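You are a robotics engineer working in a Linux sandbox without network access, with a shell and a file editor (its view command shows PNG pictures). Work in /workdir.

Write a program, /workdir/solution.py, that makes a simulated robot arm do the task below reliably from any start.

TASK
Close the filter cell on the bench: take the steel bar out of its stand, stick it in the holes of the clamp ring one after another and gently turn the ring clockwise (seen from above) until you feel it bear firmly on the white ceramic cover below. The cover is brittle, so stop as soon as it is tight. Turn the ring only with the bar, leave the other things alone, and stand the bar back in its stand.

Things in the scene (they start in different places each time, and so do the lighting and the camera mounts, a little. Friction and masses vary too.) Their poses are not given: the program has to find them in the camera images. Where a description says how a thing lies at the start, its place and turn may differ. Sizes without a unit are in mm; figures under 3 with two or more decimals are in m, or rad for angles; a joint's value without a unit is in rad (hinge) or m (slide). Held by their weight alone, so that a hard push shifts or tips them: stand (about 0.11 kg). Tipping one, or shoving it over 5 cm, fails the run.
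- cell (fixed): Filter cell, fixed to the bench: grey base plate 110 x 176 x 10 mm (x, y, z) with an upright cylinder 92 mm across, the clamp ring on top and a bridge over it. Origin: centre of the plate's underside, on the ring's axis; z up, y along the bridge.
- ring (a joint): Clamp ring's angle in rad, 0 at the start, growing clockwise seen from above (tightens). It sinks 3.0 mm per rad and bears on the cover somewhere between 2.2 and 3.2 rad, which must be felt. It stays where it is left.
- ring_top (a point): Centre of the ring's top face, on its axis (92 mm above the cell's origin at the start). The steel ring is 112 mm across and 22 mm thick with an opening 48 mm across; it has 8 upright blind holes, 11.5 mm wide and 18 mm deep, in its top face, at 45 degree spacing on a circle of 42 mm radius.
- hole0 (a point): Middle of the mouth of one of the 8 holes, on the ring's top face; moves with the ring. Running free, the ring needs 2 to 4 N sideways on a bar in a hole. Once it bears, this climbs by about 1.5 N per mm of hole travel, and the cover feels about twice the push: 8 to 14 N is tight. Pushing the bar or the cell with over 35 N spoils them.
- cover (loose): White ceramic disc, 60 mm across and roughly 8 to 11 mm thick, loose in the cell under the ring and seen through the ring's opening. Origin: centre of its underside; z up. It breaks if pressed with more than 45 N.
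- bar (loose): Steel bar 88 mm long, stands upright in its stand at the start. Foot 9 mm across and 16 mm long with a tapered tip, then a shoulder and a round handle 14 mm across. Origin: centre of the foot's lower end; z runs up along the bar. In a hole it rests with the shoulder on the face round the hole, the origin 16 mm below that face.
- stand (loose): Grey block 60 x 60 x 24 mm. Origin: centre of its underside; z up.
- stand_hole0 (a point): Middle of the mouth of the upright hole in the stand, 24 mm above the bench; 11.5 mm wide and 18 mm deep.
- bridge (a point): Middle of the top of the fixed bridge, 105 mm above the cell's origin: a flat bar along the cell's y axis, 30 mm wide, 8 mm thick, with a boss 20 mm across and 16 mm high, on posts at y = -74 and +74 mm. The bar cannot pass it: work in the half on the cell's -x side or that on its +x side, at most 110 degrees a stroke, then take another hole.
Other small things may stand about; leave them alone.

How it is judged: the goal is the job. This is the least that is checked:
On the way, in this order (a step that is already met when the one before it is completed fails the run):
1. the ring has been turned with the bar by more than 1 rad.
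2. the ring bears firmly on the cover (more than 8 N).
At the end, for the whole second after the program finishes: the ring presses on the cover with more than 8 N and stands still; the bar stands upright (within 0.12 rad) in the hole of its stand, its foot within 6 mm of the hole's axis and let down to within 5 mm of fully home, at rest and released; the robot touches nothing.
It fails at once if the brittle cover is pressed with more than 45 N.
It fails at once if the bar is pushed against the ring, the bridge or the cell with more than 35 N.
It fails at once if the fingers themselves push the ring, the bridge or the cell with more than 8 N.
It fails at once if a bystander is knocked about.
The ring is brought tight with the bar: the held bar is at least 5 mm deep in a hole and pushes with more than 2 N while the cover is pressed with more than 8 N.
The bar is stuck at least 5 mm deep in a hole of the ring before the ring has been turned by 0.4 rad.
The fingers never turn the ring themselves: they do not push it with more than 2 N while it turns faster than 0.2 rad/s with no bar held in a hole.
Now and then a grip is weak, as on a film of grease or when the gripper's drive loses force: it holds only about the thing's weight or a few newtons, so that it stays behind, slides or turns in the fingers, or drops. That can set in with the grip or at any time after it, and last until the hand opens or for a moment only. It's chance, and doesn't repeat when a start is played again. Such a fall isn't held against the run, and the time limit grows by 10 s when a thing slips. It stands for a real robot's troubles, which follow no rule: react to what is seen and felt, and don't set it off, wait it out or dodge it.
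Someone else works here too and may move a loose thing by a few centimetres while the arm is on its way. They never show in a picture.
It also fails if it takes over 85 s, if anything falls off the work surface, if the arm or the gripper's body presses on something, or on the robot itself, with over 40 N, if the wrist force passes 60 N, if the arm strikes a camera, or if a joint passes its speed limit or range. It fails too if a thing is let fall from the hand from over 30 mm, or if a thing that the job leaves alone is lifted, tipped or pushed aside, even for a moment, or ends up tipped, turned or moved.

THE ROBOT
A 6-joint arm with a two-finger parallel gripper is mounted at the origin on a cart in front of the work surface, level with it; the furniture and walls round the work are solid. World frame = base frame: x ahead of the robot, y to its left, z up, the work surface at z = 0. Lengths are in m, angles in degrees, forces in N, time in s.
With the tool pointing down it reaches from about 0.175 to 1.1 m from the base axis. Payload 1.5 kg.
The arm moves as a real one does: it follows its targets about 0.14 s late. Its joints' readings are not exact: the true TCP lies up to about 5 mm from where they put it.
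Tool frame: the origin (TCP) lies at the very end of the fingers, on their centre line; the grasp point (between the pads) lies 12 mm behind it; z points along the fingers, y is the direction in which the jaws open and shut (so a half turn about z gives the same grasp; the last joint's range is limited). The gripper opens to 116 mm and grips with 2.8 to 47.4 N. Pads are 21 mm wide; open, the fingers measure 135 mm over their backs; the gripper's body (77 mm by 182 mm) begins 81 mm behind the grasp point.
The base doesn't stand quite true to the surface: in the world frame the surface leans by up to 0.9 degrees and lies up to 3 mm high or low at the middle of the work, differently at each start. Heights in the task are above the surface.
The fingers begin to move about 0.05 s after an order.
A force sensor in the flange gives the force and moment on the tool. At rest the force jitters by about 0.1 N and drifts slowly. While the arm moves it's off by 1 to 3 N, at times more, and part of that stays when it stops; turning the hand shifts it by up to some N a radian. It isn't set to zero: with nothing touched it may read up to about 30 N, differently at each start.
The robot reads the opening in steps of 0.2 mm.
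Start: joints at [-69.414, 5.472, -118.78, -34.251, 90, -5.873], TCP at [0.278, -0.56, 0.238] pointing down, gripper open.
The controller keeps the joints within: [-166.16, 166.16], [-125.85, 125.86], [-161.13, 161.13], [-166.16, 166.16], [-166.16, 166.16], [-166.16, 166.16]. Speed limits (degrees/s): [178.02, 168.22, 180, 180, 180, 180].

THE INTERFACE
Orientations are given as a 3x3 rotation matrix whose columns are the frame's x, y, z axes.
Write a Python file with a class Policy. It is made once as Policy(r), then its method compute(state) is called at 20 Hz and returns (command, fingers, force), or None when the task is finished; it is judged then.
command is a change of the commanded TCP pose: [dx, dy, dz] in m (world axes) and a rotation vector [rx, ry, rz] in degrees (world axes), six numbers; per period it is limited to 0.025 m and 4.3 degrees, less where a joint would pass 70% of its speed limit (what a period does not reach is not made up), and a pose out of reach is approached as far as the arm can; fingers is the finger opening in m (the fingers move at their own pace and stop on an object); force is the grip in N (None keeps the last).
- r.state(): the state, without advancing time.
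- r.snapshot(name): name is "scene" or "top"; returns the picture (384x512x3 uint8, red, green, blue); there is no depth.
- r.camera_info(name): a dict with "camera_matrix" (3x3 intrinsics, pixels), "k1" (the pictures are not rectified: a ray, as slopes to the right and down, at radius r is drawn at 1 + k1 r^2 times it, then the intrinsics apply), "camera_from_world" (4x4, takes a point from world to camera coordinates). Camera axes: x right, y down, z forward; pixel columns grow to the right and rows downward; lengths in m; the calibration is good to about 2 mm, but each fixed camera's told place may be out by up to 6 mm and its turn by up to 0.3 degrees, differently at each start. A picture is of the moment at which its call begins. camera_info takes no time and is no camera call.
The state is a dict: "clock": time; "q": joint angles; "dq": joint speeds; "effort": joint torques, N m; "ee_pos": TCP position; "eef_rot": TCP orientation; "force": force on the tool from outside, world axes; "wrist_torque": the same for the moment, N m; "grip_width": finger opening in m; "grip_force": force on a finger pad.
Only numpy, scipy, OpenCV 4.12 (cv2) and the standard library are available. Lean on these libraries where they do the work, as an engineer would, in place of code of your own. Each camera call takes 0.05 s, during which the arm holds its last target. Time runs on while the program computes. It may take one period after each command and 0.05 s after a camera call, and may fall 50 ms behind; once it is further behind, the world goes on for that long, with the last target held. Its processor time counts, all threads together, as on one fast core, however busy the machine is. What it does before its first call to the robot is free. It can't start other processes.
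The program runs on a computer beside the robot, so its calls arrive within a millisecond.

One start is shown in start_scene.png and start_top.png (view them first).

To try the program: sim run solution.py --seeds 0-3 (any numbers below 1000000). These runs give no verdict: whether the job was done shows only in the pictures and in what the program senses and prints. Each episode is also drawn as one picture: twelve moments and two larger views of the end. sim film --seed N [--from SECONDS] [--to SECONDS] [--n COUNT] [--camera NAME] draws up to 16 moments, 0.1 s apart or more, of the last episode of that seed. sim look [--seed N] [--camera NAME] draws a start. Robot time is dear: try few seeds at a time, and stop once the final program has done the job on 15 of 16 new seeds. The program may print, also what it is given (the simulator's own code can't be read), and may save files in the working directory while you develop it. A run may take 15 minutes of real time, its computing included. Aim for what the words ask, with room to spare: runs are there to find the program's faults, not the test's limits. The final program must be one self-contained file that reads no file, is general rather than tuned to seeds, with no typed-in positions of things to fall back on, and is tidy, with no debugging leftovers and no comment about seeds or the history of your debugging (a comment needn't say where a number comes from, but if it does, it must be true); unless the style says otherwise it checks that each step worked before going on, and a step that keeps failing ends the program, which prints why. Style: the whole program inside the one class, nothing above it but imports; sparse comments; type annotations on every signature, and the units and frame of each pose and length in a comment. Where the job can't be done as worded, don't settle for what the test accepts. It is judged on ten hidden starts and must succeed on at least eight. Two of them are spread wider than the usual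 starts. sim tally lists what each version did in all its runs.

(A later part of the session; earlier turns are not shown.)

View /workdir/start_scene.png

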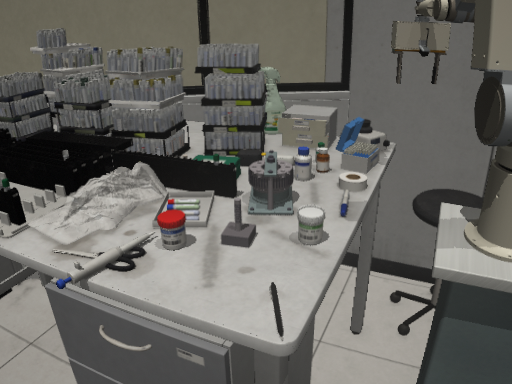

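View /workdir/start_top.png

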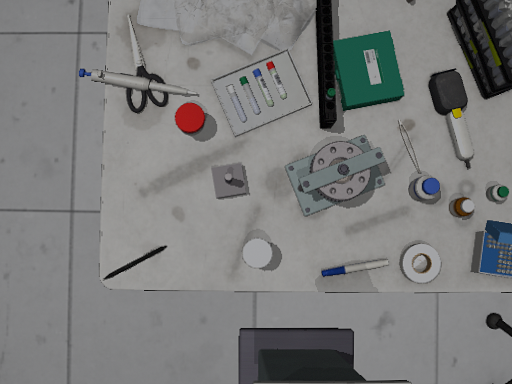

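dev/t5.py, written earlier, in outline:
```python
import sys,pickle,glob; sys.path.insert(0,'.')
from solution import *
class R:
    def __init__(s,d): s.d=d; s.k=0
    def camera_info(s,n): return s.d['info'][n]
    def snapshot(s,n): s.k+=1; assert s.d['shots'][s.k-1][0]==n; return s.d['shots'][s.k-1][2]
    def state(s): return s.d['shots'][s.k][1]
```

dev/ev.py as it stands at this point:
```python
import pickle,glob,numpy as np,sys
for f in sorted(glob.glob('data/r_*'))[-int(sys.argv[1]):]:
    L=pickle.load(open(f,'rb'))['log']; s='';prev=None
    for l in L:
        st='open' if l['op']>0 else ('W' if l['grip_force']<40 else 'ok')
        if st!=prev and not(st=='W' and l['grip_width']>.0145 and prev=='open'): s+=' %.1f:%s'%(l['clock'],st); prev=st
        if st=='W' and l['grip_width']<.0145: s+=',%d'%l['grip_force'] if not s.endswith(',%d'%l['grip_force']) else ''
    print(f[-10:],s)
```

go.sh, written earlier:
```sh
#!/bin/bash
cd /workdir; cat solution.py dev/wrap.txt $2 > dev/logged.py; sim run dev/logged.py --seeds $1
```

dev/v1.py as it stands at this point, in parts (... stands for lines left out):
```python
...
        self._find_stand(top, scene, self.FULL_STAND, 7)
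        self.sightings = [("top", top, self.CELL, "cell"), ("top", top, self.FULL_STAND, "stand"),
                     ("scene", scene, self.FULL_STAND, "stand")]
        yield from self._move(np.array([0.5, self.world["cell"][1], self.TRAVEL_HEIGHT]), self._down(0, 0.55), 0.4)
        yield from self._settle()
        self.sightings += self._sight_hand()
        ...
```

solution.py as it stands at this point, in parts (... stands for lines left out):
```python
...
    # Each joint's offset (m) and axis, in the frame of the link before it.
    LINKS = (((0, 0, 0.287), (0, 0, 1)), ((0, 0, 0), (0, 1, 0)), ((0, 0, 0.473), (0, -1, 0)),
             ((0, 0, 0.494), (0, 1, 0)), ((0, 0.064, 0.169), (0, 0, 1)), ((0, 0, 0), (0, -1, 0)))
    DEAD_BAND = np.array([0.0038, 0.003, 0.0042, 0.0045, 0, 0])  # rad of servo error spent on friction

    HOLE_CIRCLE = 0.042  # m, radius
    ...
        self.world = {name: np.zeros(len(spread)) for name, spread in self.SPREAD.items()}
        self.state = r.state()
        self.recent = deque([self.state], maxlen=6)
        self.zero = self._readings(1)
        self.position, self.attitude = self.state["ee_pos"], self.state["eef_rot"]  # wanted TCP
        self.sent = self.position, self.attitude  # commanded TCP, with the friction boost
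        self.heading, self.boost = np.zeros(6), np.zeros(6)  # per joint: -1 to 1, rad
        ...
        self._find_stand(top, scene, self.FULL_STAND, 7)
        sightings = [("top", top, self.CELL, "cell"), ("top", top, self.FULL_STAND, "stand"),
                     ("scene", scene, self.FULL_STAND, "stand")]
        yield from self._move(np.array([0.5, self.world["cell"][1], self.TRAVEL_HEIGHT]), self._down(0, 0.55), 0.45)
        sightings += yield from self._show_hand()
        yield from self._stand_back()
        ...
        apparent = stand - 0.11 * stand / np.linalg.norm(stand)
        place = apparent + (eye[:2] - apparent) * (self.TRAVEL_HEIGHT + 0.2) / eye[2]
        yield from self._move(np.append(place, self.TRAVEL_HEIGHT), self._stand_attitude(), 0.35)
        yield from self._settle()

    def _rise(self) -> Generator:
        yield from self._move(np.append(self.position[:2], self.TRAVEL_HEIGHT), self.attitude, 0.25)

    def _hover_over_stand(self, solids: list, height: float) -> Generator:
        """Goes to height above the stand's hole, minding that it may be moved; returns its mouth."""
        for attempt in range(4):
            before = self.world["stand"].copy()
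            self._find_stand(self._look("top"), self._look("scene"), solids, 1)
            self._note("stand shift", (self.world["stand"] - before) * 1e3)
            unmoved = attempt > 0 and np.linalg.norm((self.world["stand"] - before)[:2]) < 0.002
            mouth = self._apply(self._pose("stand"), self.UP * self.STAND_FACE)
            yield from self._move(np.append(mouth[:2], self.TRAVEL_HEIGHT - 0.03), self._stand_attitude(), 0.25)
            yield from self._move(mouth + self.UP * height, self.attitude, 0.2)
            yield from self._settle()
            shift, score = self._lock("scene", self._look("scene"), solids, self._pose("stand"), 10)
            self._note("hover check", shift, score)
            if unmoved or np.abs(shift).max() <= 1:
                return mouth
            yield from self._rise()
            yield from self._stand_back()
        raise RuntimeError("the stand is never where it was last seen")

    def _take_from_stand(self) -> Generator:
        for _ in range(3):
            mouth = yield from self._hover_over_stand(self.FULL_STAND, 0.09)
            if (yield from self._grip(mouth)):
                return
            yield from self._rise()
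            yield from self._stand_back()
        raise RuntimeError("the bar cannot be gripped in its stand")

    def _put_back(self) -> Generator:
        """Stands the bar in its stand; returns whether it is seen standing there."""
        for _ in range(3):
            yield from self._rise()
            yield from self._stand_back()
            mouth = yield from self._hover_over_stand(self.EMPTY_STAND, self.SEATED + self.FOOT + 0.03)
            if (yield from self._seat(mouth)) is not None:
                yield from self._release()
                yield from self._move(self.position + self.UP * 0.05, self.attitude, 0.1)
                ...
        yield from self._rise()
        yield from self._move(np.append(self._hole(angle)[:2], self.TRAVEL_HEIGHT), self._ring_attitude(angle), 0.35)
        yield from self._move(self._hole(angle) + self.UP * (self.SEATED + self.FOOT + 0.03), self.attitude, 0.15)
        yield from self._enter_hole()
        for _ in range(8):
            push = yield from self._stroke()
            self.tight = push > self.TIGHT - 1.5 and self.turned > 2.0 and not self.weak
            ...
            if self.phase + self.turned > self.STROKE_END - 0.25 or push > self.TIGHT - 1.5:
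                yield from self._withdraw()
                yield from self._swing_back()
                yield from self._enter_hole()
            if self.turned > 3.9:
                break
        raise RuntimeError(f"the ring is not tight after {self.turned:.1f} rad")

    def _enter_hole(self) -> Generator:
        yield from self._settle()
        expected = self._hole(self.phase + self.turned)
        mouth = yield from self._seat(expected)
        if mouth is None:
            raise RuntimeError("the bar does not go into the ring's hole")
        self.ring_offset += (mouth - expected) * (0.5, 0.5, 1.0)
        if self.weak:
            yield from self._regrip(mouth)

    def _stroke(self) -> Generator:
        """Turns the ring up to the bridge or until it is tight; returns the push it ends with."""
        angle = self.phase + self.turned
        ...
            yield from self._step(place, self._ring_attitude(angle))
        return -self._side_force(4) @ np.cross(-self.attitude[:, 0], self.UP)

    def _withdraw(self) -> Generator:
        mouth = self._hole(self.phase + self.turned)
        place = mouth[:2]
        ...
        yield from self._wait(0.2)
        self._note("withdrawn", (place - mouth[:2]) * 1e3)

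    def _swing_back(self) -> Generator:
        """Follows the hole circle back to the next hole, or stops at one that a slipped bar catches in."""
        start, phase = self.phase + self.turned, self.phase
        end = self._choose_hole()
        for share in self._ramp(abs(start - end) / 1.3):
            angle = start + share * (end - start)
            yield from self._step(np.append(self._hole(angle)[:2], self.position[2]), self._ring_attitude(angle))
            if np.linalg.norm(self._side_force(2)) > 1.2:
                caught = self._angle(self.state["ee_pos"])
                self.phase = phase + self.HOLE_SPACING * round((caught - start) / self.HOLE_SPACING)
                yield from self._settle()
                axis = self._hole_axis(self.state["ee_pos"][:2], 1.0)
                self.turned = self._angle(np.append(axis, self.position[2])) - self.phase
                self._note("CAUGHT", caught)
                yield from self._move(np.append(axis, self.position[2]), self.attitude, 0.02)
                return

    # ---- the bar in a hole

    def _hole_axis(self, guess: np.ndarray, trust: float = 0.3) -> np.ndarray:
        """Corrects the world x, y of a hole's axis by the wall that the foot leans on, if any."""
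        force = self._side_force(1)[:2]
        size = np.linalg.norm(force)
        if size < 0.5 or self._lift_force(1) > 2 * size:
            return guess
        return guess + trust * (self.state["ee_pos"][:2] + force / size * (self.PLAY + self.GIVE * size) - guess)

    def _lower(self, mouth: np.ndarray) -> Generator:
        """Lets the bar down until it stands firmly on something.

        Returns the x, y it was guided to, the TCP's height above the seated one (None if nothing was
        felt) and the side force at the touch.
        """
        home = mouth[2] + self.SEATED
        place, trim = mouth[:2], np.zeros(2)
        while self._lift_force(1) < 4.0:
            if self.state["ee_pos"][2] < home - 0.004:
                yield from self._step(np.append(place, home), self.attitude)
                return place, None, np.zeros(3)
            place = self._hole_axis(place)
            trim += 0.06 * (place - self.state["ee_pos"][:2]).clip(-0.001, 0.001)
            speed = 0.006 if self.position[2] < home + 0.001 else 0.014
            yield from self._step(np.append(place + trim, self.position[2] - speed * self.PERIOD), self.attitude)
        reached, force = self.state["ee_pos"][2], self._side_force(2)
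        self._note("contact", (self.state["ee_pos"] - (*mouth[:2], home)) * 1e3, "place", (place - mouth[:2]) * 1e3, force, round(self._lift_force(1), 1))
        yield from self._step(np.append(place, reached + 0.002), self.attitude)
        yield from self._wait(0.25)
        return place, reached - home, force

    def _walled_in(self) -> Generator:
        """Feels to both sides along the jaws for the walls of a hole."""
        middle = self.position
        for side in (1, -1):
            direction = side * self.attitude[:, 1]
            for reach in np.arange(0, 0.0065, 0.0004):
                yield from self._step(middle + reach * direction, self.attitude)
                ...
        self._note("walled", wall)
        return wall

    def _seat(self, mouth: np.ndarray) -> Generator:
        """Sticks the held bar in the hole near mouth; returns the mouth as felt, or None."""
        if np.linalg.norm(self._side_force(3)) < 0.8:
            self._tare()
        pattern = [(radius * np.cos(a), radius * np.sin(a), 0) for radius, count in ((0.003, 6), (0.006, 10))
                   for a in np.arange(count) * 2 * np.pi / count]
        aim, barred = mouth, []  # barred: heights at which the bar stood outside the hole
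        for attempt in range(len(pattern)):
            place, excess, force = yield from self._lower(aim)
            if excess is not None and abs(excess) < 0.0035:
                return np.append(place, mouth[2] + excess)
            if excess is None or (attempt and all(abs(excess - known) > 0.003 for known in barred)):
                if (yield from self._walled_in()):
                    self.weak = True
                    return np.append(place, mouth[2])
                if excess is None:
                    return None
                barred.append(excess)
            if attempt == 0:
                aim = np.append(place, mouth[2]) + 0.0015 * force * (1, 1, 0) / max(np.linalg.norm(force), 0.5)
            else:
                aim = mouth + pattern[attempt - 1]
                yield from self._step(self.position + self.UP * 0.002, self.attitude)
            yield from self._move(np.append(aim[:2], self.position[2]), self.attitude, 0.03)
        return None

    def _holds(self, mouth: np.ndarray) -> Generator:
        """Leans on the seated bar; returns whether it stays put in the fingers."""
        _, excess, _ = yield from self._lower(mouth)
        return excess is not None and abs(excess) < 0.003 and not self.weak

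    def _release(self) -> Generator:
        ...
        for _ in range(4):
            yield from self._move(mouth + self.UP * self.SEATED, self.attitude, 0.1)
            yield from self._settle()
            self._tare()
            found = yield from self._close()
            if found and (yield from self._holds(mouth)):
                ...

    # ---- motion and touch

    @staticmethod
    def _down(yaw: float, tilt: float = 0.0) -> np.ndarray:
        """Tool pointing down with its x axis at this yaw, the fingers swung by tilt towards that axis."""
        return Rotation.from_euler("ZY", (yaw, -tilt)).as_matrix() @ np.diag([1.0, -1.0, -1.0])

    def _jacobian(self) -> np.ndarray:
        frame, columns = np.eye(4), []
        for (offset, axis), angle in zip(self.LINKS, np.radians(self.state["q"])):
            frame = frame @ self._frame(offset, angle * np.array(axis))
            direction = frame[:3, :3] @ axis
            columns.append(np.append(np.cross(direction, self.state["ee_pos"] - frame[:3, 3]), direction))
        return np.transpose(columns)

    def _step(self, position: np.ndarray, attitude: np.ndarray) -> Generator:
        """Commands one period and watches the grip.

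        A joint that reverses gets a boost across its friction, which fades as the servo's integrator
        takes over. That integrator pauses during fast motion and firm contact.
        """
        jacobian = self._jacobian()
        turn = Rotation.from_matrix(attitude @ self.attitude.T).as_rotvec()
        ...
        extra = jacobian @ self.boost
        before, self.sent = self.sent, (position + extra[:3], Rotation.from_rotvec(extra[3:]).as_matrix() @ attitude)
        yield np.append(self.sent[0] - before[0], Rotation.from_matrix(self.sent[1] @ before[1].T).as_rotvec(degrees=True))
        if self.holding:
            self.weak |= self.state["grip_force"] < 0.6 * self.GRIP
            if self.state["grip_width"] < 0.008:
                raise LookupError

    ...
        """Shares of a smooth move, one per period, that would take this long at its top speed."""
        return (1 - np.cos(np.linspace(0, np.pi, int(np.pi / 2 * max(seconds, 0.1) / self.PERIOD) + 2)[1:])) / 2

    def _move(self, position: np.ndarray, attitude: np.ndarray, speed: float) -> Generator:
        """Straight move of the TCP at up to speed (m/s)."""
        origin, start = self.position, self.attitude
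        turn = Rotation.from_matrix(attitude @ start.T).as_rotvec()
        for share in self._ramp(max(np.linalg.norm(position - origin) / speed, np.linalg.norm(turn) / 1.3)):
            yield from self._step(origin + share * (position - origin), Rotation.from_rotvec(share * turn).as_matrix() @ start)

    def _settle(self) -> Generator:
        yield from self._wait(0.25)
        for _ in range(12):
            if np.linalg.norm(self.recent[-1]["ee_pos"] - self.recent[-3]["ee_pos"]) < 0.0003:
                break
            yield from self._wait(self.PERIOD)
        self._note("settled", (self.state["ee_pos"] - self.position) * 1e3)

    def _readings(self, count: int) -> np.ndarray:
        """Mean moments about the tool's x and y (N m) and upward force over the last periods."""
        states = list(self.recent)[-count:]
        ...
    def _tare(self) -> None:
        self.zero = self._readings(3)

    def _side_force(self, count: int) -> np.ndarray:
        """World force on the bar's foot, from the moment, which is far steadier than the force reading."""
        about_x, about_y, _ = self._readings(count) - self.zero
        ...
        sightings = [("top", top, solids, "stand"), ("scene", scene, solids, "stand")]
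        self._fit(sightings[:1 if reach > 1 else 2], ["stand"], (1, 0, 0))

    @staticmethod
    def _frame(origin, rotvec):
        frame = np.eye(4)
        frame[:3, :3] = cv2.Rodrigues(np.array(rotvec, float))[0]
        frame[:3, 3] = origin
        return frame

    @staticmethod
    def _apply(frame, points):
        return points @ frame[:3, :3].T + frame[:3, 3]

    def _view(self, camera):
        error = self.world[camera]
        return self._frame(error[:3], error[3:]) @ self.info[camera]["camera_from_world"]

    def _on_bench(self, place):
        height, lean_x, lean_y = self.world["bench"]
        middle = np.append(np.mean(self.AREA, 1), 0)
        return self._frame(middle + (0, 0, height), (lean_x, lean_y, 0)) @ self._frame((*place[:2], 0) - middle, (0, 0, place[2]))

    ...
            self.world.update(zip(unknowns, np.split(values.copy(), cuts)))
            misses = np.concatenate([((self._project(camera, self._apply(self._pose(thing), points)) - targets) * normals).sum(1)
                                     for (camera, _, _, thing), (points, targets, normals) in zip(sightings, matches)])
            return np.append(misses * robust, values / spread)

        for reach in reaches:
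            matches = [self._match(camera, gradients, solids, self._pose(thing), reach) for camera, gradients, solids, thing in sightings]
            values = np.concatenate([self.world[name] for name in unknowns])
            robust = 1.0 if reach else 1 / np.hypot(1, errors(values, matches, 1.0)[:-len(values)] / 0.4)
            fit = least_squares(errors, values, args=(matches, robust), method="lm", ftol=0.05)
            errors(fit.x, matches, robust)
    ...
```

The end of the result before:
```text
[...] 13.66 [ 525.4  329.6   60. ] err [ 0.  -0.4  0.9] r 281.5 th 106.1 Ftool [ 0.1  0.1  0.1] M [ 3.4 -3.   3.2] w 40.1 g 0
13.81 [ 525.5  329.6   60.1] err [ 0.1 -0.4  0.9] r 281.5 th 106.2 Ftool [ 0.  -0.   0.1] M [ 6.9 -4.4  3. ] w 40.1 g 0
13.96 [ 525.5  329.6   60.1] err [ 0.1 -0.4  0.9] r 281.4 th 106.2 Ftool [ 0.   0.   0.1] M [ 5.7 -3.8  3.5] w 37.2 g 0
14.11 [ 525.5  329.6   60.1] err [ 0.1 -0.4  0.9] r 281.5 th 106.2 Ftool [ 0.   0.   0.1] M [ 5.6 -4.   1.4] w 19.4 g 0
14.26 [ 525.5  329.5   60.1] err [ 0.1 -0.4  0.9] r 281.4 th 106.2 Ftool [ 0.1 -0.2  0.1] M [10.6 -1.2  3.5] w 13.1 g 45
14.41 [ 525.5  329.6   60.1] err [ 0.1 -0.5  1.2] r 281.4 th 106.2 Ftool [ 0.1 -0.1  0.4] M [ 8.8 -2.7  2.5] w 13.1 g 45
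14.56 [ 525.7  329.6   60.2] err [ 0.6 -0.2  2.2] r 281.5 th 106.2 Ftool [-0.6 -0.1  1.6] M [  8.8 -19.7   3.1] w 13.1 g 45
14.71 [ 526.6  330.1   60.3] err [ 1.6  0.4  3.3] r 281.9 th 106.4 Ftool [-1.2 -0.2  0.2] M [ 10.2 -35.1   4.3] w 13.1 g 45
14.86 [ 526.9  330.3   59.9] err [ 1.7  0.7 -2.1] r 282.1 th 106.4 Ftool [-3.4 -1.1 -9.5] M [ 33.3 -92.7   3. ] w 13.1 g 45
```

```bash
cd /workdir; cat > dev/t8.py <<'E'
from t5 import *
for f in sorted(glob.glob('data/r_*'))[-12:]:
    d,P=load(f); L=d['log']
    t=np.array([l['clock'] for l in L]); z=np.array([l['ee_pos'][2] for l in L]); R_=np.array([l['eef_rot'] for l in L]); M=np.array([l['wrist_torque'] for l in L])
    Y=np.c_[np.einsum('nji,nj->ni',R_,M)[:,:2]/.25,[l['force'][2] for l in L]]
    t0=[a for a,w in d['notes'] if w[0]=='withdrawn'][0]; A=np.c_[np.ones(len(t))*10,R_.reshape(-1,9)]
    tr=(z>.16)&(t<t0); te=(t>t0)&(t<t0+2.2); out=[]
    for lam in (.01,.1,1):
        x=np.linalg.solve(A[tr].T@A[tr]+lam*np.eye(10),A[tr].T@Y[tr]); r=(Y-A@x)[te]; out.append(r[:6].mean(0)-r[-6:].mean(0))
    print(f[-9:],out,Y[te][:6].mean(0)-Y[te][-6:].mean(0))
E
python3 dev/t8.py
```

```text
51646.pkl [array([-0.02, -0.21, -1.94]), array([ 0.04, -0.14, -1.88]), array([ 0.14,  0.03, -1.8 ])] [-0.01 -0.06 -0.87]
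16882.pkl [array([ 0.18, -0.26, -1.43]), array([ 0.33, -0.09, -0.8 ]), array([ 0.38,  0.05, -0.42])] [ 0.43 -0.32 -0.04]
96520.pkl [array([ 0.04, -0.18, -2.93]), array([ 0.04, -0.18, -2.9 ]), array([ 0.07, -0.2 , -2.39])] [-0.03 -0.13 -0.27]
02147.pkl [array([ 0.11, -0.14, -0.8 ]), array([ 0.13, -0.15, -0.73]), array([ 0.19, -0.15, -0.61])] [ 0.14 -0.07 -0.07]
83244.pkl [array([ 0.08, -0.1 , -2.06]), array([ 0.18, -0.05, -1.58]), array([ 0.27,  0.02, -1.13])] [-0.74 -0.66 -0.35]
03659.pkl [array([ 0.38,  0.5 , -1.81]), array([ 0.38,  0.5 , -1.82]), array([ 0.38,  0.5 , -1.82])] [ 0.38  0.5  -1.82]
46505.pkl [array([-0.04, -0.2 , -0.93]), array([ 0.01, -0.17, -0.72]), array([ 0.08, -0.08, -0.53])] [-0.73 -0.28  0.13]
86491.pkl [array([ 0.09, -0.  , -0.23]), array([ 0.1 , -0.  , -0.22]), array([ 0.09, -0.  , -0.22])] [ 0.09 -0.01 -0.23]
35378.pkl [array([-0.09, -0.1 , -1.66]), array([-0.08, -0.09, -1.6 ]), array([-0.06, -0.01, -1.58])] [ 0.19 -0.03 -0.43]
32932.pkl [array([-0.11, -0.29, -1.78]), array([ 0.06, -0.28, -1.04]), array([ 0.35, -0.17, -0.53])] [ 0.19  0.94 -0.15]
13237.pkl [array([-0.01, -0.17, -0.7 ]), array([ 0.01, -0.14, -0.64]), array([ 0.06, -0.02, -0.6 ])] [ 0.04 -0.09  0.18]
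79111.pkl [array([0.21, 0.12, 0.55]), array([ 0.21,  0.02, -0.14]), array([ 0.23,  0.05, -0.48])] [ 0.11 -0.02 -0.53]
```

```bash
cd /workdir; python3 - <<'E'
s=open('solution.py').read()
def rep(a,b,n=1):
    global s
    assert s.count(a)>=1,a
    s=s.replace(a,b)
def block(a,b,new):
    global s
    i=s.index(a); j=s.index(b,i); s=s[:i]+new+s[j:]
rep('''        self.zero = self._readings(1)
''','''        self.unloaded = []  # states in which the tool touched nothing
        self.moment_bias = np.zeros((10, 2))  # N m about the tool's x and y, linear in its attitude
        self.zero = self._readings(1)
''')
block("    def _readings(","    def _side_force(",'''    @staticmethod
    def _moment_terms(states: list) -> tuple[np.ndarray, np.ndarray]:
        """The terms of the bias model and the moments read (N m, tool x and y), one row per state."""
        return (np.array([(10, *s["eef_rot"].flat) for s in states]),
                np.array([(s["wrist_torque"] @ s["eef_rot"])[:2] for s in states]))

    def _readings(self, count: int) -> np.ndarray:
        """Moments about the tool's x and y (N m) and upward force, averaged over the last periods."""
        states = list(self.recent)[-count:]
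        terms, moments = self._moment_terms(states)
        return np.append((moments - terms @ self.moment_bias).mean(0), np.mean([s["force"][2] for s in states]))

    def _tare(self) -> None:
        """Zeroes the sensor and refits how its moments shift as the hand turns."""
        terms, moments = self._moment_terms(self.unloaded)
        self.moment_bias = np.linalg.solve(terms.T @ terms + 0.1 * np.eye(10), terms.T @ moments)
        self.zero = self._readings(4)

''')
rep('''        if self.holding:
            self.weak |= self.state["grip_force"] < 0.6 * self.GRIP
''','''        if self.state["ee_pos"][2] > self.TRAVEL_HEIGHT - 0.04:
            self.unloaded.append(self.state)
        if self.holding:
            self.weak |= self.state["grip_force"] < 0.85 * self.GRIP
''')
block("    def _move(","    def _settle(",'''    def _move(self, position: np.ndarray, attitude: np.ndarray, speed: float) -> Generator:
        """Straight move of the TCP at up to speed (m/s), slower where a joint could not keep up."""
        origin, start = self.position, self.attitude
        path = np.append(position - origin, Rotation.from_matrix(attitude @ start.T).as_rotvec())
        done = 0.0
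        for goal in self._ramp(max(np.linalg.norm(path[:3]) / speed, np.linalg.norm(path[3:]) / 1.3)):
            joints = np.linalg.solve(self._jacobian(), path * (goal - done))
            for share in np.linspace(done, goal, int(np.abs(joints).max() / 0.07) + 2)[1:]:
                yield from self._step(origin + share * path[:3], Rotation.from_rotvec(share * path[3:]).as_matrix() @ start)
            done = goal

''')
rep("self._down(0, 0.55), 0.45)","self._down(0, 0.55), 0.4)")
rep("[0.0038, 0.003, 0.0042, 0.0045, 0, 0]","[0.0034, 0.0028, 0.004, 0.0042, 0, 0]")
rep("return np.append(misses * robust, values / spread)","return np.append(misses * robust / 2.5, values / spread)")
rep("[:-len(values)] / 0.4)","[:-len(values)] / 0.16)")
block("    def _lower(","    def _walled_in(",'''    def _lower(self, mouth: np.ndarray) -> Generator:
        """Lets the bar down until it stands on something.

        Returns the x, y it was guided to, the TCP's height above the seated one (None if nothing was
        felt) and the side force at the touch.
        """
        home = mouth[2] + self.SEATED
        place, trim = mouth[:2], np.zeros(2)
        while True:
            side = np.linalg.norm(self._side_force(1))
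            friction = min(0.6 * side, 6.0)
            if self._lift_force(1) > 3.5 + friction or side > 14 or (self.weak and self._lift_force(4) > 1.5 + friction):
                break
            if self.state["ee_pos"][2] < home - 0.004:
                yield from self._step(np.append(place, home), self.attitude)
                return place, None, np.zeros(3)
            place = self._hole_axis(place).clip(mouth[:2] - 0.006, mouth[:2] + 0.006)
            trim += 0.06 * (place - self.state["ee_pos"][:2]).clip(-0.001, 0.001)
            speed = 0.006 if self.position[2] < home + 0.001 else 0.014
            yield from self._step(np.append(place + trim, self.position[2] - speed * self.PERIOD), self.attitude)
        reached, force = self.state["ee_pos"][2], self._side_force(2)
        self._note("contact", (self.state["ee_pos"] - (*mouth[:2], home)) * 1e3, "place", (place - mouth[:2]) * 1e3, force, round(self._lift_force(1), 1))
        yield from self._step(np.append(place, reached + 0.002), self.attitude)
        yield from self._wait(0.25)
        return place, reached - home, force

''')
block("    def _seat(","    def _holds(",'''    def _seat(self, mouth: np.ndarray) -> Generator:
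        """Sticks the held bar in the hole near mouth; returns the mouth as felt, or None."""
        pattern = deque((radius * np.cos(a), radius * np.sin(a), 0) for radius, count in ((0.003, 6), (0.006, 10))
                        for a in np.arange(count) * 2 * np.pi / count)
        aim, previous, face, hints = mouth, None, None, 0  # face: excess with the tip beside the hole
        while pattern:
            place, excess, force = yield from self._lower(aim)
            if excess is not None and abs(excess) < 0.0035 and not self.weak:
                return np.append(place, mouth[2] + excess)
            # A bar that has slid in the fingers stops at an odd height even though it is in the hole.
            if excess is None or self.weak or (previous is not None and abs(excess - previous) < 0.001
                                               and (face is None or abs(excess - face) > 0.004)):
                if (yield from self._walled_in()):
                    self.weak = True
                    return np.append(place, mouth[2])
                if excess is None:
                    return None
                face = excess
            if hints < 3 and (face is None or excess < face - 0.0007):
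                hints += 1
                aim = np.append(place, mouth[2]) + 0.0015 * force * (1, 1, 0) / max(np.linalg.norm(force), 0.5)
            else:
                hints = 0
                aim = mouth + pattern.popleft()
                yield from self._step(self.position + self.UP * 0.002, self.attitude)
            previous = excess
            yield from self._move(np.append(aim[:2], self.position[2]), self.attitude, 0.03)
        return None

''')
rep('''        _, excess, _ = yield from self._lower(mouth)
''','''        if self.weak:
            return False
        _, excess, _ = yield from self._lower(mouth)
''')
rep('''            if (yield from self._seat(mouth)) is not None:''','''            self._tare()
            if (yield from self._seat(mouth)) is not None:''')
block("        yield from self._enter_hole()\n        for _ in range(8)","    def _enter_hole",'''        yield from self._settle()
        self._tare()
        yield from self._enter_hole()
        for _ in range(8):
            push = yield from self._stroke()
            resisted = push > self.TIGHT - 1.5
            self.tight = resisted and self.turned > 2.0 and not self.weak
            self._note("stroke", round(push, 1), round(self.turned, 3), self.tight, self.weak)
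            mouth = yield from self._unload()
            if not (yield from self._holds(mouth)):
                yield from self._regrip(mouth)
            if self.tight:
                yield from self._withdraw()
                return
            if resisted or self.phase + self.turned > self.STROKE_END - 0.25:
                yield from self._withdraw()
                yield from self._swing_back()
                yield from self._enter_hole()
            if self.turned > 3.9:
                break
        raise RuntimeError(f"the ring is not tight after {self.turned:.1f} rad")

''')
rep('''    def _enter_hole(self) -> Generator:
        yield from self._settle()
''','''    def _enter_hole(self) -> Generator:
''')
rep("(0.5, 0.5, 1.0)","(0.7, 0.7, 1.0)")
block("    def _withdraw(","    def _swing_back",'''    def _unload(self) -> Generator:
        """Backs the bar off the hole's wall; returns the hole's mouth."""
        angle = self.phase + self.turned
        mouth = self._hole(angle)
        mouth[:2] = self._hole_axis(mouth[:2], 1.0)
        yield from self._step(np.append(mouth[:2], self.position[2]), self._ring_attitude(angle))
        yield from self._wait(0.4)
        if np.linalg.norm(self._side_force(4)) < 1.0:
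            self.zero[2] = self._readings(4)[2]
        return mouth

    def _withdraw(self) -> Generator:
        place = start = self.position[:2]
        for height in np.linspace(self.position[2], self._hole(0)[2] + self.SEATED + self.FOOT + 0.007, 14):
            place = self._hole_axis(place).clip(start - 0.004, start + 0.004)
            yield from self._step(np.append(place, height), self.attitude)
        yield from self._wait(0.2)
        self._note("withdrawn", (place - start) * 1e3)

''')
block("    def _swing_back(","    # ---- the bar in a hole",'''    def _swing_back(self) -> Generator:
        """Follows the hole circle back to the next hole, or stops at one that a slipped bar catches in."""
        start, phase = self.phase + self.turned, self.phase
        end = self._choose_hole()
        states = []
        for share in self._ramp(abs(start - end) / 1.3):
            angle = start + share * (end - start)
            yield from self._step(np.append(self._hole(angle)[:2], self.position[2]), self._ring_attitude(angle))
            states.append(self.state)
            if np.linalg.norm(self._side_force(2)) > 1.6:
                self.phase = phase + self.HOLE_SPACING * round((self._angle(self.state["ee_pos"]) - start) / self.HOLE_SPACING)
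                yield from self._settle()
                axis = self._hole_axis(self.state["ee_pos"][:2], 1.0)
                if np.linalg.norm(self._side_force(2)) > 1.0:
                    self.turned = self._angle(np.append(axis, self.position[2])) - self.phase
                self._note("CAUGHT")
                yield from self._move(np.append(self._hole(self.phase + self.turned)[:2], self.position[2]), self.attitude, 0.02)
                return
        yield from self._settle()
        self.unloaded += states
        self._tare()

''')
open('solution.py','w').write(s)
E
dev/go.sh 5,7,8,12,13,14,15,16 | grep -v "stand scores\|picture"
```

```text
seed 5: ran (46.07 s, 0.87 s of it while the program computed)
  peaks (forces smoothed over 0.04 s; joint_speed as a share of its limit): {'wrist_N': 12.41, 'joint_speed': 0.45}
  printed:
    6.5 world {'top': [0.0, 1.8, -0.3, -1.3, 0.2, 0.5], 'scene': [-2.2, -0.3, 0.5, -0.1, -0.6, -0.2], 'bench': [0.6, 2.2, -0.4], 'hand': [0.5, -0.4], 'cell': [480.7, 134.7, 301.1], 'stand': [579.2, 243.5, 531.5]} -0.004
    6.5 stand shift [-0.01  0.05 -0.87]
    8.7 hover check [0 0] 0.8095255
    10.6 gripped 0.013072 45 [-0.17  0.12 -0.  ]
    10.9 contact [ 0.51 -0.11  0.67] place [-0.33 -0.11] [-2.61 -0.22 -0.01] 7.9
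    17.4 contact [ 1.9  -1.63 -0.9 ] place [ 1.3  -1.29] [-1.72 -0.03 -0.  ] 6.2
    20.5 stroke 3.4 1.585 False False
    21.4 contact [0.06 0.12 0.53] place [-0.35  0.76] [-0.88  0.05 -0.  ] 6.3
    22.6 withdrawn [0. 0.]
    26.9 contact [ 0.43 -1.43 -0.16] place [ 0.04 -1.  ] [-3.05  0.08 -0.01] 8.0
    31.8 stroke 10.9 2.931 True False
    32.7 contact [-0.16 -0.07  0.66] place [-0.23  0.11] [-0.84 -0.12 -0.  ] 4.8
    33.9 withdrawn [0. 0.]
    35.8 stand shift [-0.93  0.5  18.18]
    37.9 hover check [0 0] 0.84026724
    41.4 contact [-0.14  0.52  0.69] place [0. 0.] [-1.87 -0.46 -0.  ] 7.1
    44.5 bar in stand [np.float32(0.85450953), np.float32(0.83924234)]
    data/r_1799216775556322876.pkl
seed 7: ran (55.42 s, 1.17 s of it while the program computed)
  peaks (forces smoothed over 0.04 s; joint_speed as a share of its limit): {'wrist_N': 11.73, 'joint_speed': 0.44}
  printed:
    6.8 world {'top': [1.1, 0.9, 0.1, -0.0, 0.1, -0.6], 'scene': [4.9, 3.3, 3.9, -1.2, 2.2, -0.1], 'bench': [0.6, 1.5, 0.5], 'hand': [0.4, -0.1], 'cell': [524.7, 151.2, 40.8], 'stand': [404.0, 217.7, 2.2]} 0.004
    6.8 stand shift [ -0.17   0.26 -12.61]
    8.8 hover check [0 0] 0.7173756
    10.7 gripped 0.013072 45 [ 0.08 -0.25 -0.  ]
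    11.0 contact [ 0.56 -0.06  0.62] place [-0.29 -0.17] [-1.76 -0.7  -0.01] 6.9
    16.1 contact [ 0.09  0.26 16.64] place [0. 0.] [-0.58  0.02 -0.  ] 4.2
    17.1 contact [ 0.62 -0.4  14.39] place [ 0.32 -0.89] [-0.52 -2.09 -0.  ] 5.6
    19.1 contact [0.22 0.26 0.88] place [ 0.52 -0.35] [-1.88 -0.59 -0.  ] 5.9
    22.1 stroke 1.7 1.573 False False
    23.1 contact [ 0.28 -0.28  0.65] place [-0.21  0.75] [-1.1  -0.17 -0.  ] 5.4
    24.2 withdrawn [-0.15 -0.08]
    28.6 contact [0.1  0.3  0.01] place [0. 0.] [-1.45 -0.26 -0.  ] 5.9
    33.8 stroke 4.0 3.144 False False
    34.7 contact [0.3  0.07 0.62] place [0.03 1.14] [-0.57 -0.09 -0.  ] 5.0
    35.9 withdrawn [0. 0.]
    40.2 contact [0.13 0.3  0.02] place [0. 0.] [-1.16 -0.07 -0.  ] 5.2
    42.1 stroke 10.9 3.239 True False
    43.0 contact [ 0.17 -1.37 -0.09] place [ 0.08 -0.96] [-0.52 -0.06  0.  ] 4.8
    44.2 withdrawn [0. 0.]
    45.7 stand shift [-0.24 -0.59 13.86]
    47.4 hover check [0 0] 0.6846933
    50.9 contact [ 0.18 -0.05  0.67] place [0. 0.] [-1.74 -0.09 -0.  ] 6.5
    53.8 bar in stand [np.float32(0.8095757), np.float32(0.83752066)]
    data/r_1799216787460394005.pkl
seed 8: ran (45.77 s, 0.97 s of it while the program computed)
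  peaks (forces smoothed over 0.04 s; joint_speed as a share of its limit): {'wrist_N': 12.08, 'joint_speed': 0.44}
  printed:
    6.1 world {'top': [1.2, 0.8, -0.7, -2.0, 0.9, 1.6], 'scene': [-0.2, -0.2, -0.6, 0.5, -0.3, 0.9], 'bench': [1.9, 0.8, 0.7], 'hand': [0.5, -0.4], 'cell': [536.1, 48.1, 316.4], 'stand': [526.0, 329.8, 430.6]} -0.0
    6.1 stand shift [-0.01  0.01 -0.71]
    8.4 hover check [0 0] 0.752244
    10.2 gripped 0.013072 45 [0.02 0.17 0.  ]
    10.5 contact [ 0.48 -0.19  0.63] place [-0.28 -0.26] [-2.19 -0.82 -0.01] 7.1
    17.2 contact [ 1.5  -0.82  1.31] place [ 1.43 -0.39] [-1.57  0.19 -0.  ] 7.3
    20.3 stroke 3.5 1.576 False False
    21.3 contact [ 0.05  0.4  -0.11] place [-0.26  1.06] [-2.66 -1.05 -0.01] 7.9
    22.5 withdrawn [0. 0.]
    26.8 contact [ 0.33 -0.6  -0.11] place [-0.37 -0.11] [-2.75  0.42 -0.  ] 6.6
    31.6 stroke 10.9 2.879 True False
    32.5 contact [ 0.08 -0.34  0.08] place [0. 0.] [-2.2   0.85 -0.  ] 6.4
    33.7 withdrawn [0. 0.]
    35.4 stand shift [-1.03 -0.76  2.05]
    37.4 hover check [0 0] 0.73903584
    40.9 contact [0.03 0.02 0.65] place [0. 0.] [-1.17 -0.51 -0.  ] 5.2
    44.2 bar in stand [np.float32(0.8235909), np.float32(0.77174175)]
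    data/r_1799216774825708169.pkl
seed 12: ran (49.1 s, 1.1 s of it while the program computed)
  peaks (forces smoothed over 0.04 s; joint_speed as a share of its limit): {'wrist_N': 12.5, 'joint_speed': 0.44}
  printed:
    6.8 world {'top': [-2.4, 1.8, 0.7, -1.2, -0.8, 1.8], 'scene': [3.5, 1.9, 0.9, 0.6, 1.4, 0.4], 'bench': [2.7, -5.2, -1.2], 'hand': [0.6, -0.2], 'cell': [526.6, 107.1, -174.9], 'stand': [521.8, 330.2, 1446.5]} 0.004
    6.8 stand shift [ 0.03 -0.05  1.18]
    9.2 hover check [0 0] 0.81104445
    11.0 gripped 0.013072 45 [ 0.31 -0.29  0.  ]
    11.3 contact [0.27 0.14 0.62] place [-0.34 -0.1 ] [-1.74 -0.65 -0.01] 7.0
    17.9 contact [ 0.99 -1.   -0.01] place [ 0.62 -0.71] [-0.16  0.13 -0.  ] 1.9
    19.5 walled True
    19.5 REGRIP
    21.1 gripped 0.013072 45 [ 0.61 -1.06  0.  ]
    21.3 contact [ 0.51 -0.71  0.71] place [ 0.74 -1.25] [-0.29 -0.58 -0.  ] 9.4
    24.4 stroke 2.4 1.548 False False
    25.3 contact [ 0.22 -0.5   0.73] place [0. 0.] [-1.35 -0.42 -0.  ] 5.9
    26.5 withdrawn [0. 0.]
    30.6 contact [0.12 0.34 0.69] place [0. 0.] [-2.33  0.08 -0.  ] 5.8
    34.7 stroke 10.9 2.645 True False
    35.7 contact [ 0.11 -0.37 -0.07] place [0. 0.] [-1.65 -0.44 -0.  ] 7.1
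    36.9 withdrawn [0. 0.]
    38.9 stand shift [-0.71 -0.39  1.81]
    40.9 hover check [0 0] 0.833997
    44.5 contact [1.41 1.59 0.67] place [0.58 0.82] [-3.06 -1.32 -0.01] 7.2
    47.5 bar in stand [np.float32(0.9034399), np.float32(0.8042471)]
    data/r_1799216775950988822.pkl
seed 13: ran (50.34 s, 0.99 s of it while the program computed)
  peaks (forces smoothed over 0.04 s; joint_speed as a share of its limit): {'wrist_N': 12.02, 'joint_speed': 0.44}
  printed:
    6.5 world {'top': [-1.2, -0.5, -1.6, -0.2, -0.6, 1.0], 'scene': [5.1, 0.7, -2.2, -0.5, 2.0, 0.6], 'bench': [0.5, 0.7, 0.2], 'hand': [0.6, -0.1], 'cell': [533.4, 39.3, -543.1], 'stand': [617.0, 316.4, 437.5]} -0.0
    6.5 stand shift [-0.01  0.   -0.38]
    8.9 hover check [0 0] 0.77193385
    10.7 gripped 0.013244 36 [-0.48  0.64 -0.  ]
    11.2 contact [0.8  0.07 0.17] place [-0.61  0.56] [-0.76  0.93 -0.  ] 3.4
    13.0 gripped 0.013072 45 [-0.41  0.48 -0.  ]
    13.3 contact [0.01 0.02 0.55] place [-0.25 -0.1 ] [-0.03 -1.81 -0.  ] 5.9
    20.2 contact [ 0.27 -0.28  0.27] place [-0.39  0.13] [-2.54  1.14 -0.01] 5.9
    23.3 stroke 3.2 1.582 False False
    24.3 contact [ 0.22 -0.51 -0.09] place [0. 0.] [-2.87  0.13 -0.  ] 8.2
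    25.5 withdrawn [0. 0.]
    30.0 contact [ 0.45 -0.05 -0.06] place [-0.46  0.49] [-2.56  1.65 -0.01] 6.7
    34.4 stroke 10.8 2.763 True False
    35.3 contact [-0.01 -0.26  0.21] place [0. 0.] [-1.03 -0.33  0.  ] 5.4
    36.5 withdrawn [0. 0.]
    39.1 stand shift [-0.3  -2.7   2.12]
    41.2 hover check [0 0] 0.74277836
    43.8 contact [ 0.78  0.03 13.8 ] place [-0.36  0.67] [-2.99  2.81 -0.  ] 6.8
    45.7 contact [ 1.52 -0.71  0.58] place [ 0.61 -0.48] [-2.14 -0.64 -0.01] 5.4
    48.8 bar in stand [np.float32(0.8623626), np.float32(0.7347988)]
    data/r_1799216839017103961.pkl
seed 14: ran (45.8 s, 1.05 s of it while the program computed)
  peaks (forces smoothed over 0.04 s; joint_speed as a share of its limit): {'wrist_N': 11.47, 'joint_speed': 0.44}
  printed:
    6.7 world {'top': [-3.8, 1.7, 0.8, -2.8, -1.1, 0.5], 'scene': [1.4, 3.3, -1.1, -0.9, -0.3, 1.8], 'bench': [0.6, 2.3, -3.1], 'hand': [0.5, -0.4], 'cell': [469.0, 67.7, 674.3], 'stand': [526.3, 332.5, 1435.4]} -0.0
    6.7 stand shift [ 0.   -0.18 -0.63]
    9.0 hover check [0 0] 0.6684167
    10.9 gripped 0.013072 45 [-0.03  0.16  0.  ]
    11.2 contact [ 0.46 -0.09  0.7 ] place [-0.03 -0.48] [-1.1  -1.49 -0.01] 5.9
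    18.2 contact [ 0.16 -0.35  2.67] place [0. 0.] [-1.42  0.14 -0.  ] 6.4
    21.3 stroke 3.4 1.561 False False
    22.3 contact [-0.53 -0.1  -0.54] place [-0.69  0.13] [-1.42 -0.12 -0.  ] 5.4
    23.5 withdrawn [0. 0.]
    27.7 contact [ 0.25 -0.4  -0.  ] place [0. 0.] [-1.71 -0.02 -0.  ] 5.8
    31.7 stroke 10.9 2.622 True False
    32.8 contact [ 0.08  0.2  -0.46] place [0. 0.] [-1.56 -0.08 -0.  ] 6.3
    34.0 withdrawn [0. 0.]
    35.6 stand shift [-0.43 -1.06  0.84]
    37.6 hover check [0 0] 0.65101355
    41.2 contact [ 0.48 -0.34  0.66] place [0. 0.] [-1.71 -2.04 -0.  ] 6.0
    44.2 bar in stand [np.float32(0.77379966), np.float32(0.7696652)]
    data/r_1799216827077508659.pkl
seed 15: ran (46.53 s, 0.97 s of it while the program computed)
  peaks (forces smoothed over 0.04 s; joint_speed as a share of its limit): {'wrist_N': 12.34, 'joint_speed': 0.44}
  printed:
    6.0 world {'top': [-2.0, 1.3, -0.2, -1.3, -0.9, 0.7], 'scene': [5.5, 4.1, 1.3, -2.9, 2.9, 1.7], 'bench': [-0.9, 8.5, -0.9], 'hand': [0.7, -0.3], 'cell': [558.2, -18.5, -280.1], 'stand': [486.1, 322.4, 895.2]} 0.004
    6.0 stand shift [-0.   -0.    0.24]
    8.2 hover check [0 0] 0.7990895
    10.0 gripped 0.013072 45 [-1.57  1.87  0.  ]
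    10.3 contact [ 0.58 -0.15  0.8 ] place [-0.83  0.32] [-2.62 -0.52 -0.01] 6.3
    16.4 contact [ 1.15 -0.01 13.94] place [ 0.5  -0.31] [ 0.11 -1.84  0.  ] 5.5
    18.4 contact [ 0.32  0.29 -0.13] place [ 0.24 -0.22] [-1.92  0.52 -0.  ] 7.4
    21.5 stroke 2.4 1.572 False False
    22.5 contact [1.01 0.51 0.18] place [0.57 1.24] [-1.93 -1.46 -0.  ] 9.3
    23.7 withdrawn [0. 0.]
    28.0 contact [ 0.1  -1.68  0.02] place [ 0.3  -1.23] [-0.85  0.21 -0.  ] 4.8
    32.2 stroke 11.0 2.665 True False
    33.1 contact [-0.02 -0.3   0.12] place [-0.19  0.34] [-1.63  0.12 -0.  ] 7.1
    34.3 withdrawn [0. 0.]
    36.4 stand shift [ 0.11 -2.    0.49]
    38.4 hover check [0 0] 0.79987776
    41.9 contact [-0.72  1.61  0.79] place [-0.67  1.2 ] [-2.19 -1.15 -0.  ] 6.9
    44.9 bar in stand [np.float32(0.8473025), np.float32(0.79565257)]
    data/r_1799216837273395897.pkl
seed 16: ran (45.25 s, 0.9 s of it while the program computed)
  peaks (forces smoothed over 0.04 s; joint_speed as a share of its limit): {'wrist_N': 12.11, 'joint_speed': 0.45}
  printed:
    6.4 world {'top': [2.5, 3.0, -0.5, -2.6, 1.6, 0.8], 'scene': [0.7, 6.7, 0.7, -1.5, 0.5, 0.8], 'bench': [3.2, -4.6, 1.1], 'hand': [0.5, -0.3], 'cell': [500.7, 63.0, -82.7], 'stand': [570.5, 256.5, 642.5]} -0.017
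    6.4 stand shift [ 0.01 -0.    0.31]
    8.7 hover check [0 0] 0.7848847
    10.5 gripped 0.013072 45 [-0.67  0.7  -0.  ]
    10.8 contact [0.4  0.02 0.63] place [-0.73  0.55] [-1.73 -1.84 -0.01] 6.8
    17.2 contact [ 0.1  -0.4   0.95] place [0. 0.] [-1.45  0.3  -0.  ] 5.3
    20.4 stroke 3.4 1.587 False False
    21.4 contact [ 0.23  1.19 -0.15] place [0.02 1.59] [-2.03 -1.21 -0.  ] 7.8
    22.6 withdrawn [0. 0.]
    26.9 contact [ 0.2   0.28 -0.09] place [0. 0.] [-2.23 -0.06 -0.  ] 6.7
    30.5 stroke 11.2 2.494 True False
    31.5 contact [ 0.14 -0.25 -0.01] place [0. 0.] [-1.88 -0.32 -0.  ] 6.6
    32.7 withdrawn [0. 0.]
    34.3 stand shift [ 0.33 -1.04 -2.7 ]
    36.3 hover check [0 0] 0.7954311
    38.9 contact [ 0.63 -0.1  13.71] place [-0.64  0.34] [-3.37  1.81 -0.01] 7.0
    40.7 contact [ 1.85 -0.2   0.63] place [ 1.06 -0.05] [-1.91 -0.45 -0.  ] 5.9
    43.7 bar in stand [np.float32(0.85933846), np.float32(0.7806812)]
    data/r_1799216846228623956.pkl
8 run
```

View /workdir/pics/film_54_12.png

```bash
cd /workdir; ls pics | tail -12; python3 dev/ev.py 8
```

```text
The path /workdir/pics/film_54_12.png does not exist. Please provide a valid path.
```

```text
film_42_7.png
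film_42_8.png
film_42_9.png
film_50_12.png
film_50_13.png
film_50_14.png
film_50_15.png
film_50_16.png
film_50_5.png
film_50_7.png
film_50_8.png
look_1.png
708169.pkl  0.0:open 9.9:ok 41.2:open
322876.pkl  0.0:open 10.3:ok 41.7:open
988822.pkl  0.0:open 10.7:ok 13.5:W,15,10 19.5:open 20.9:ok 44.8:open
394005.pkl  0.0:open 10.4:ok 51.2:open
508659.pkl  0.0:open 10.6:ok 41.5:open
395897.pkl  0.0:open 9.8:ok 42.2:open
103961.pkl  0.0:open 10.5:ok 10.7:W,37,35 11.5:open 12.8:ok 46.0:open
623956.pkl  0.0:open 10.2:ok 41.0:open
```

View /workdir/pics/film_50_12.png

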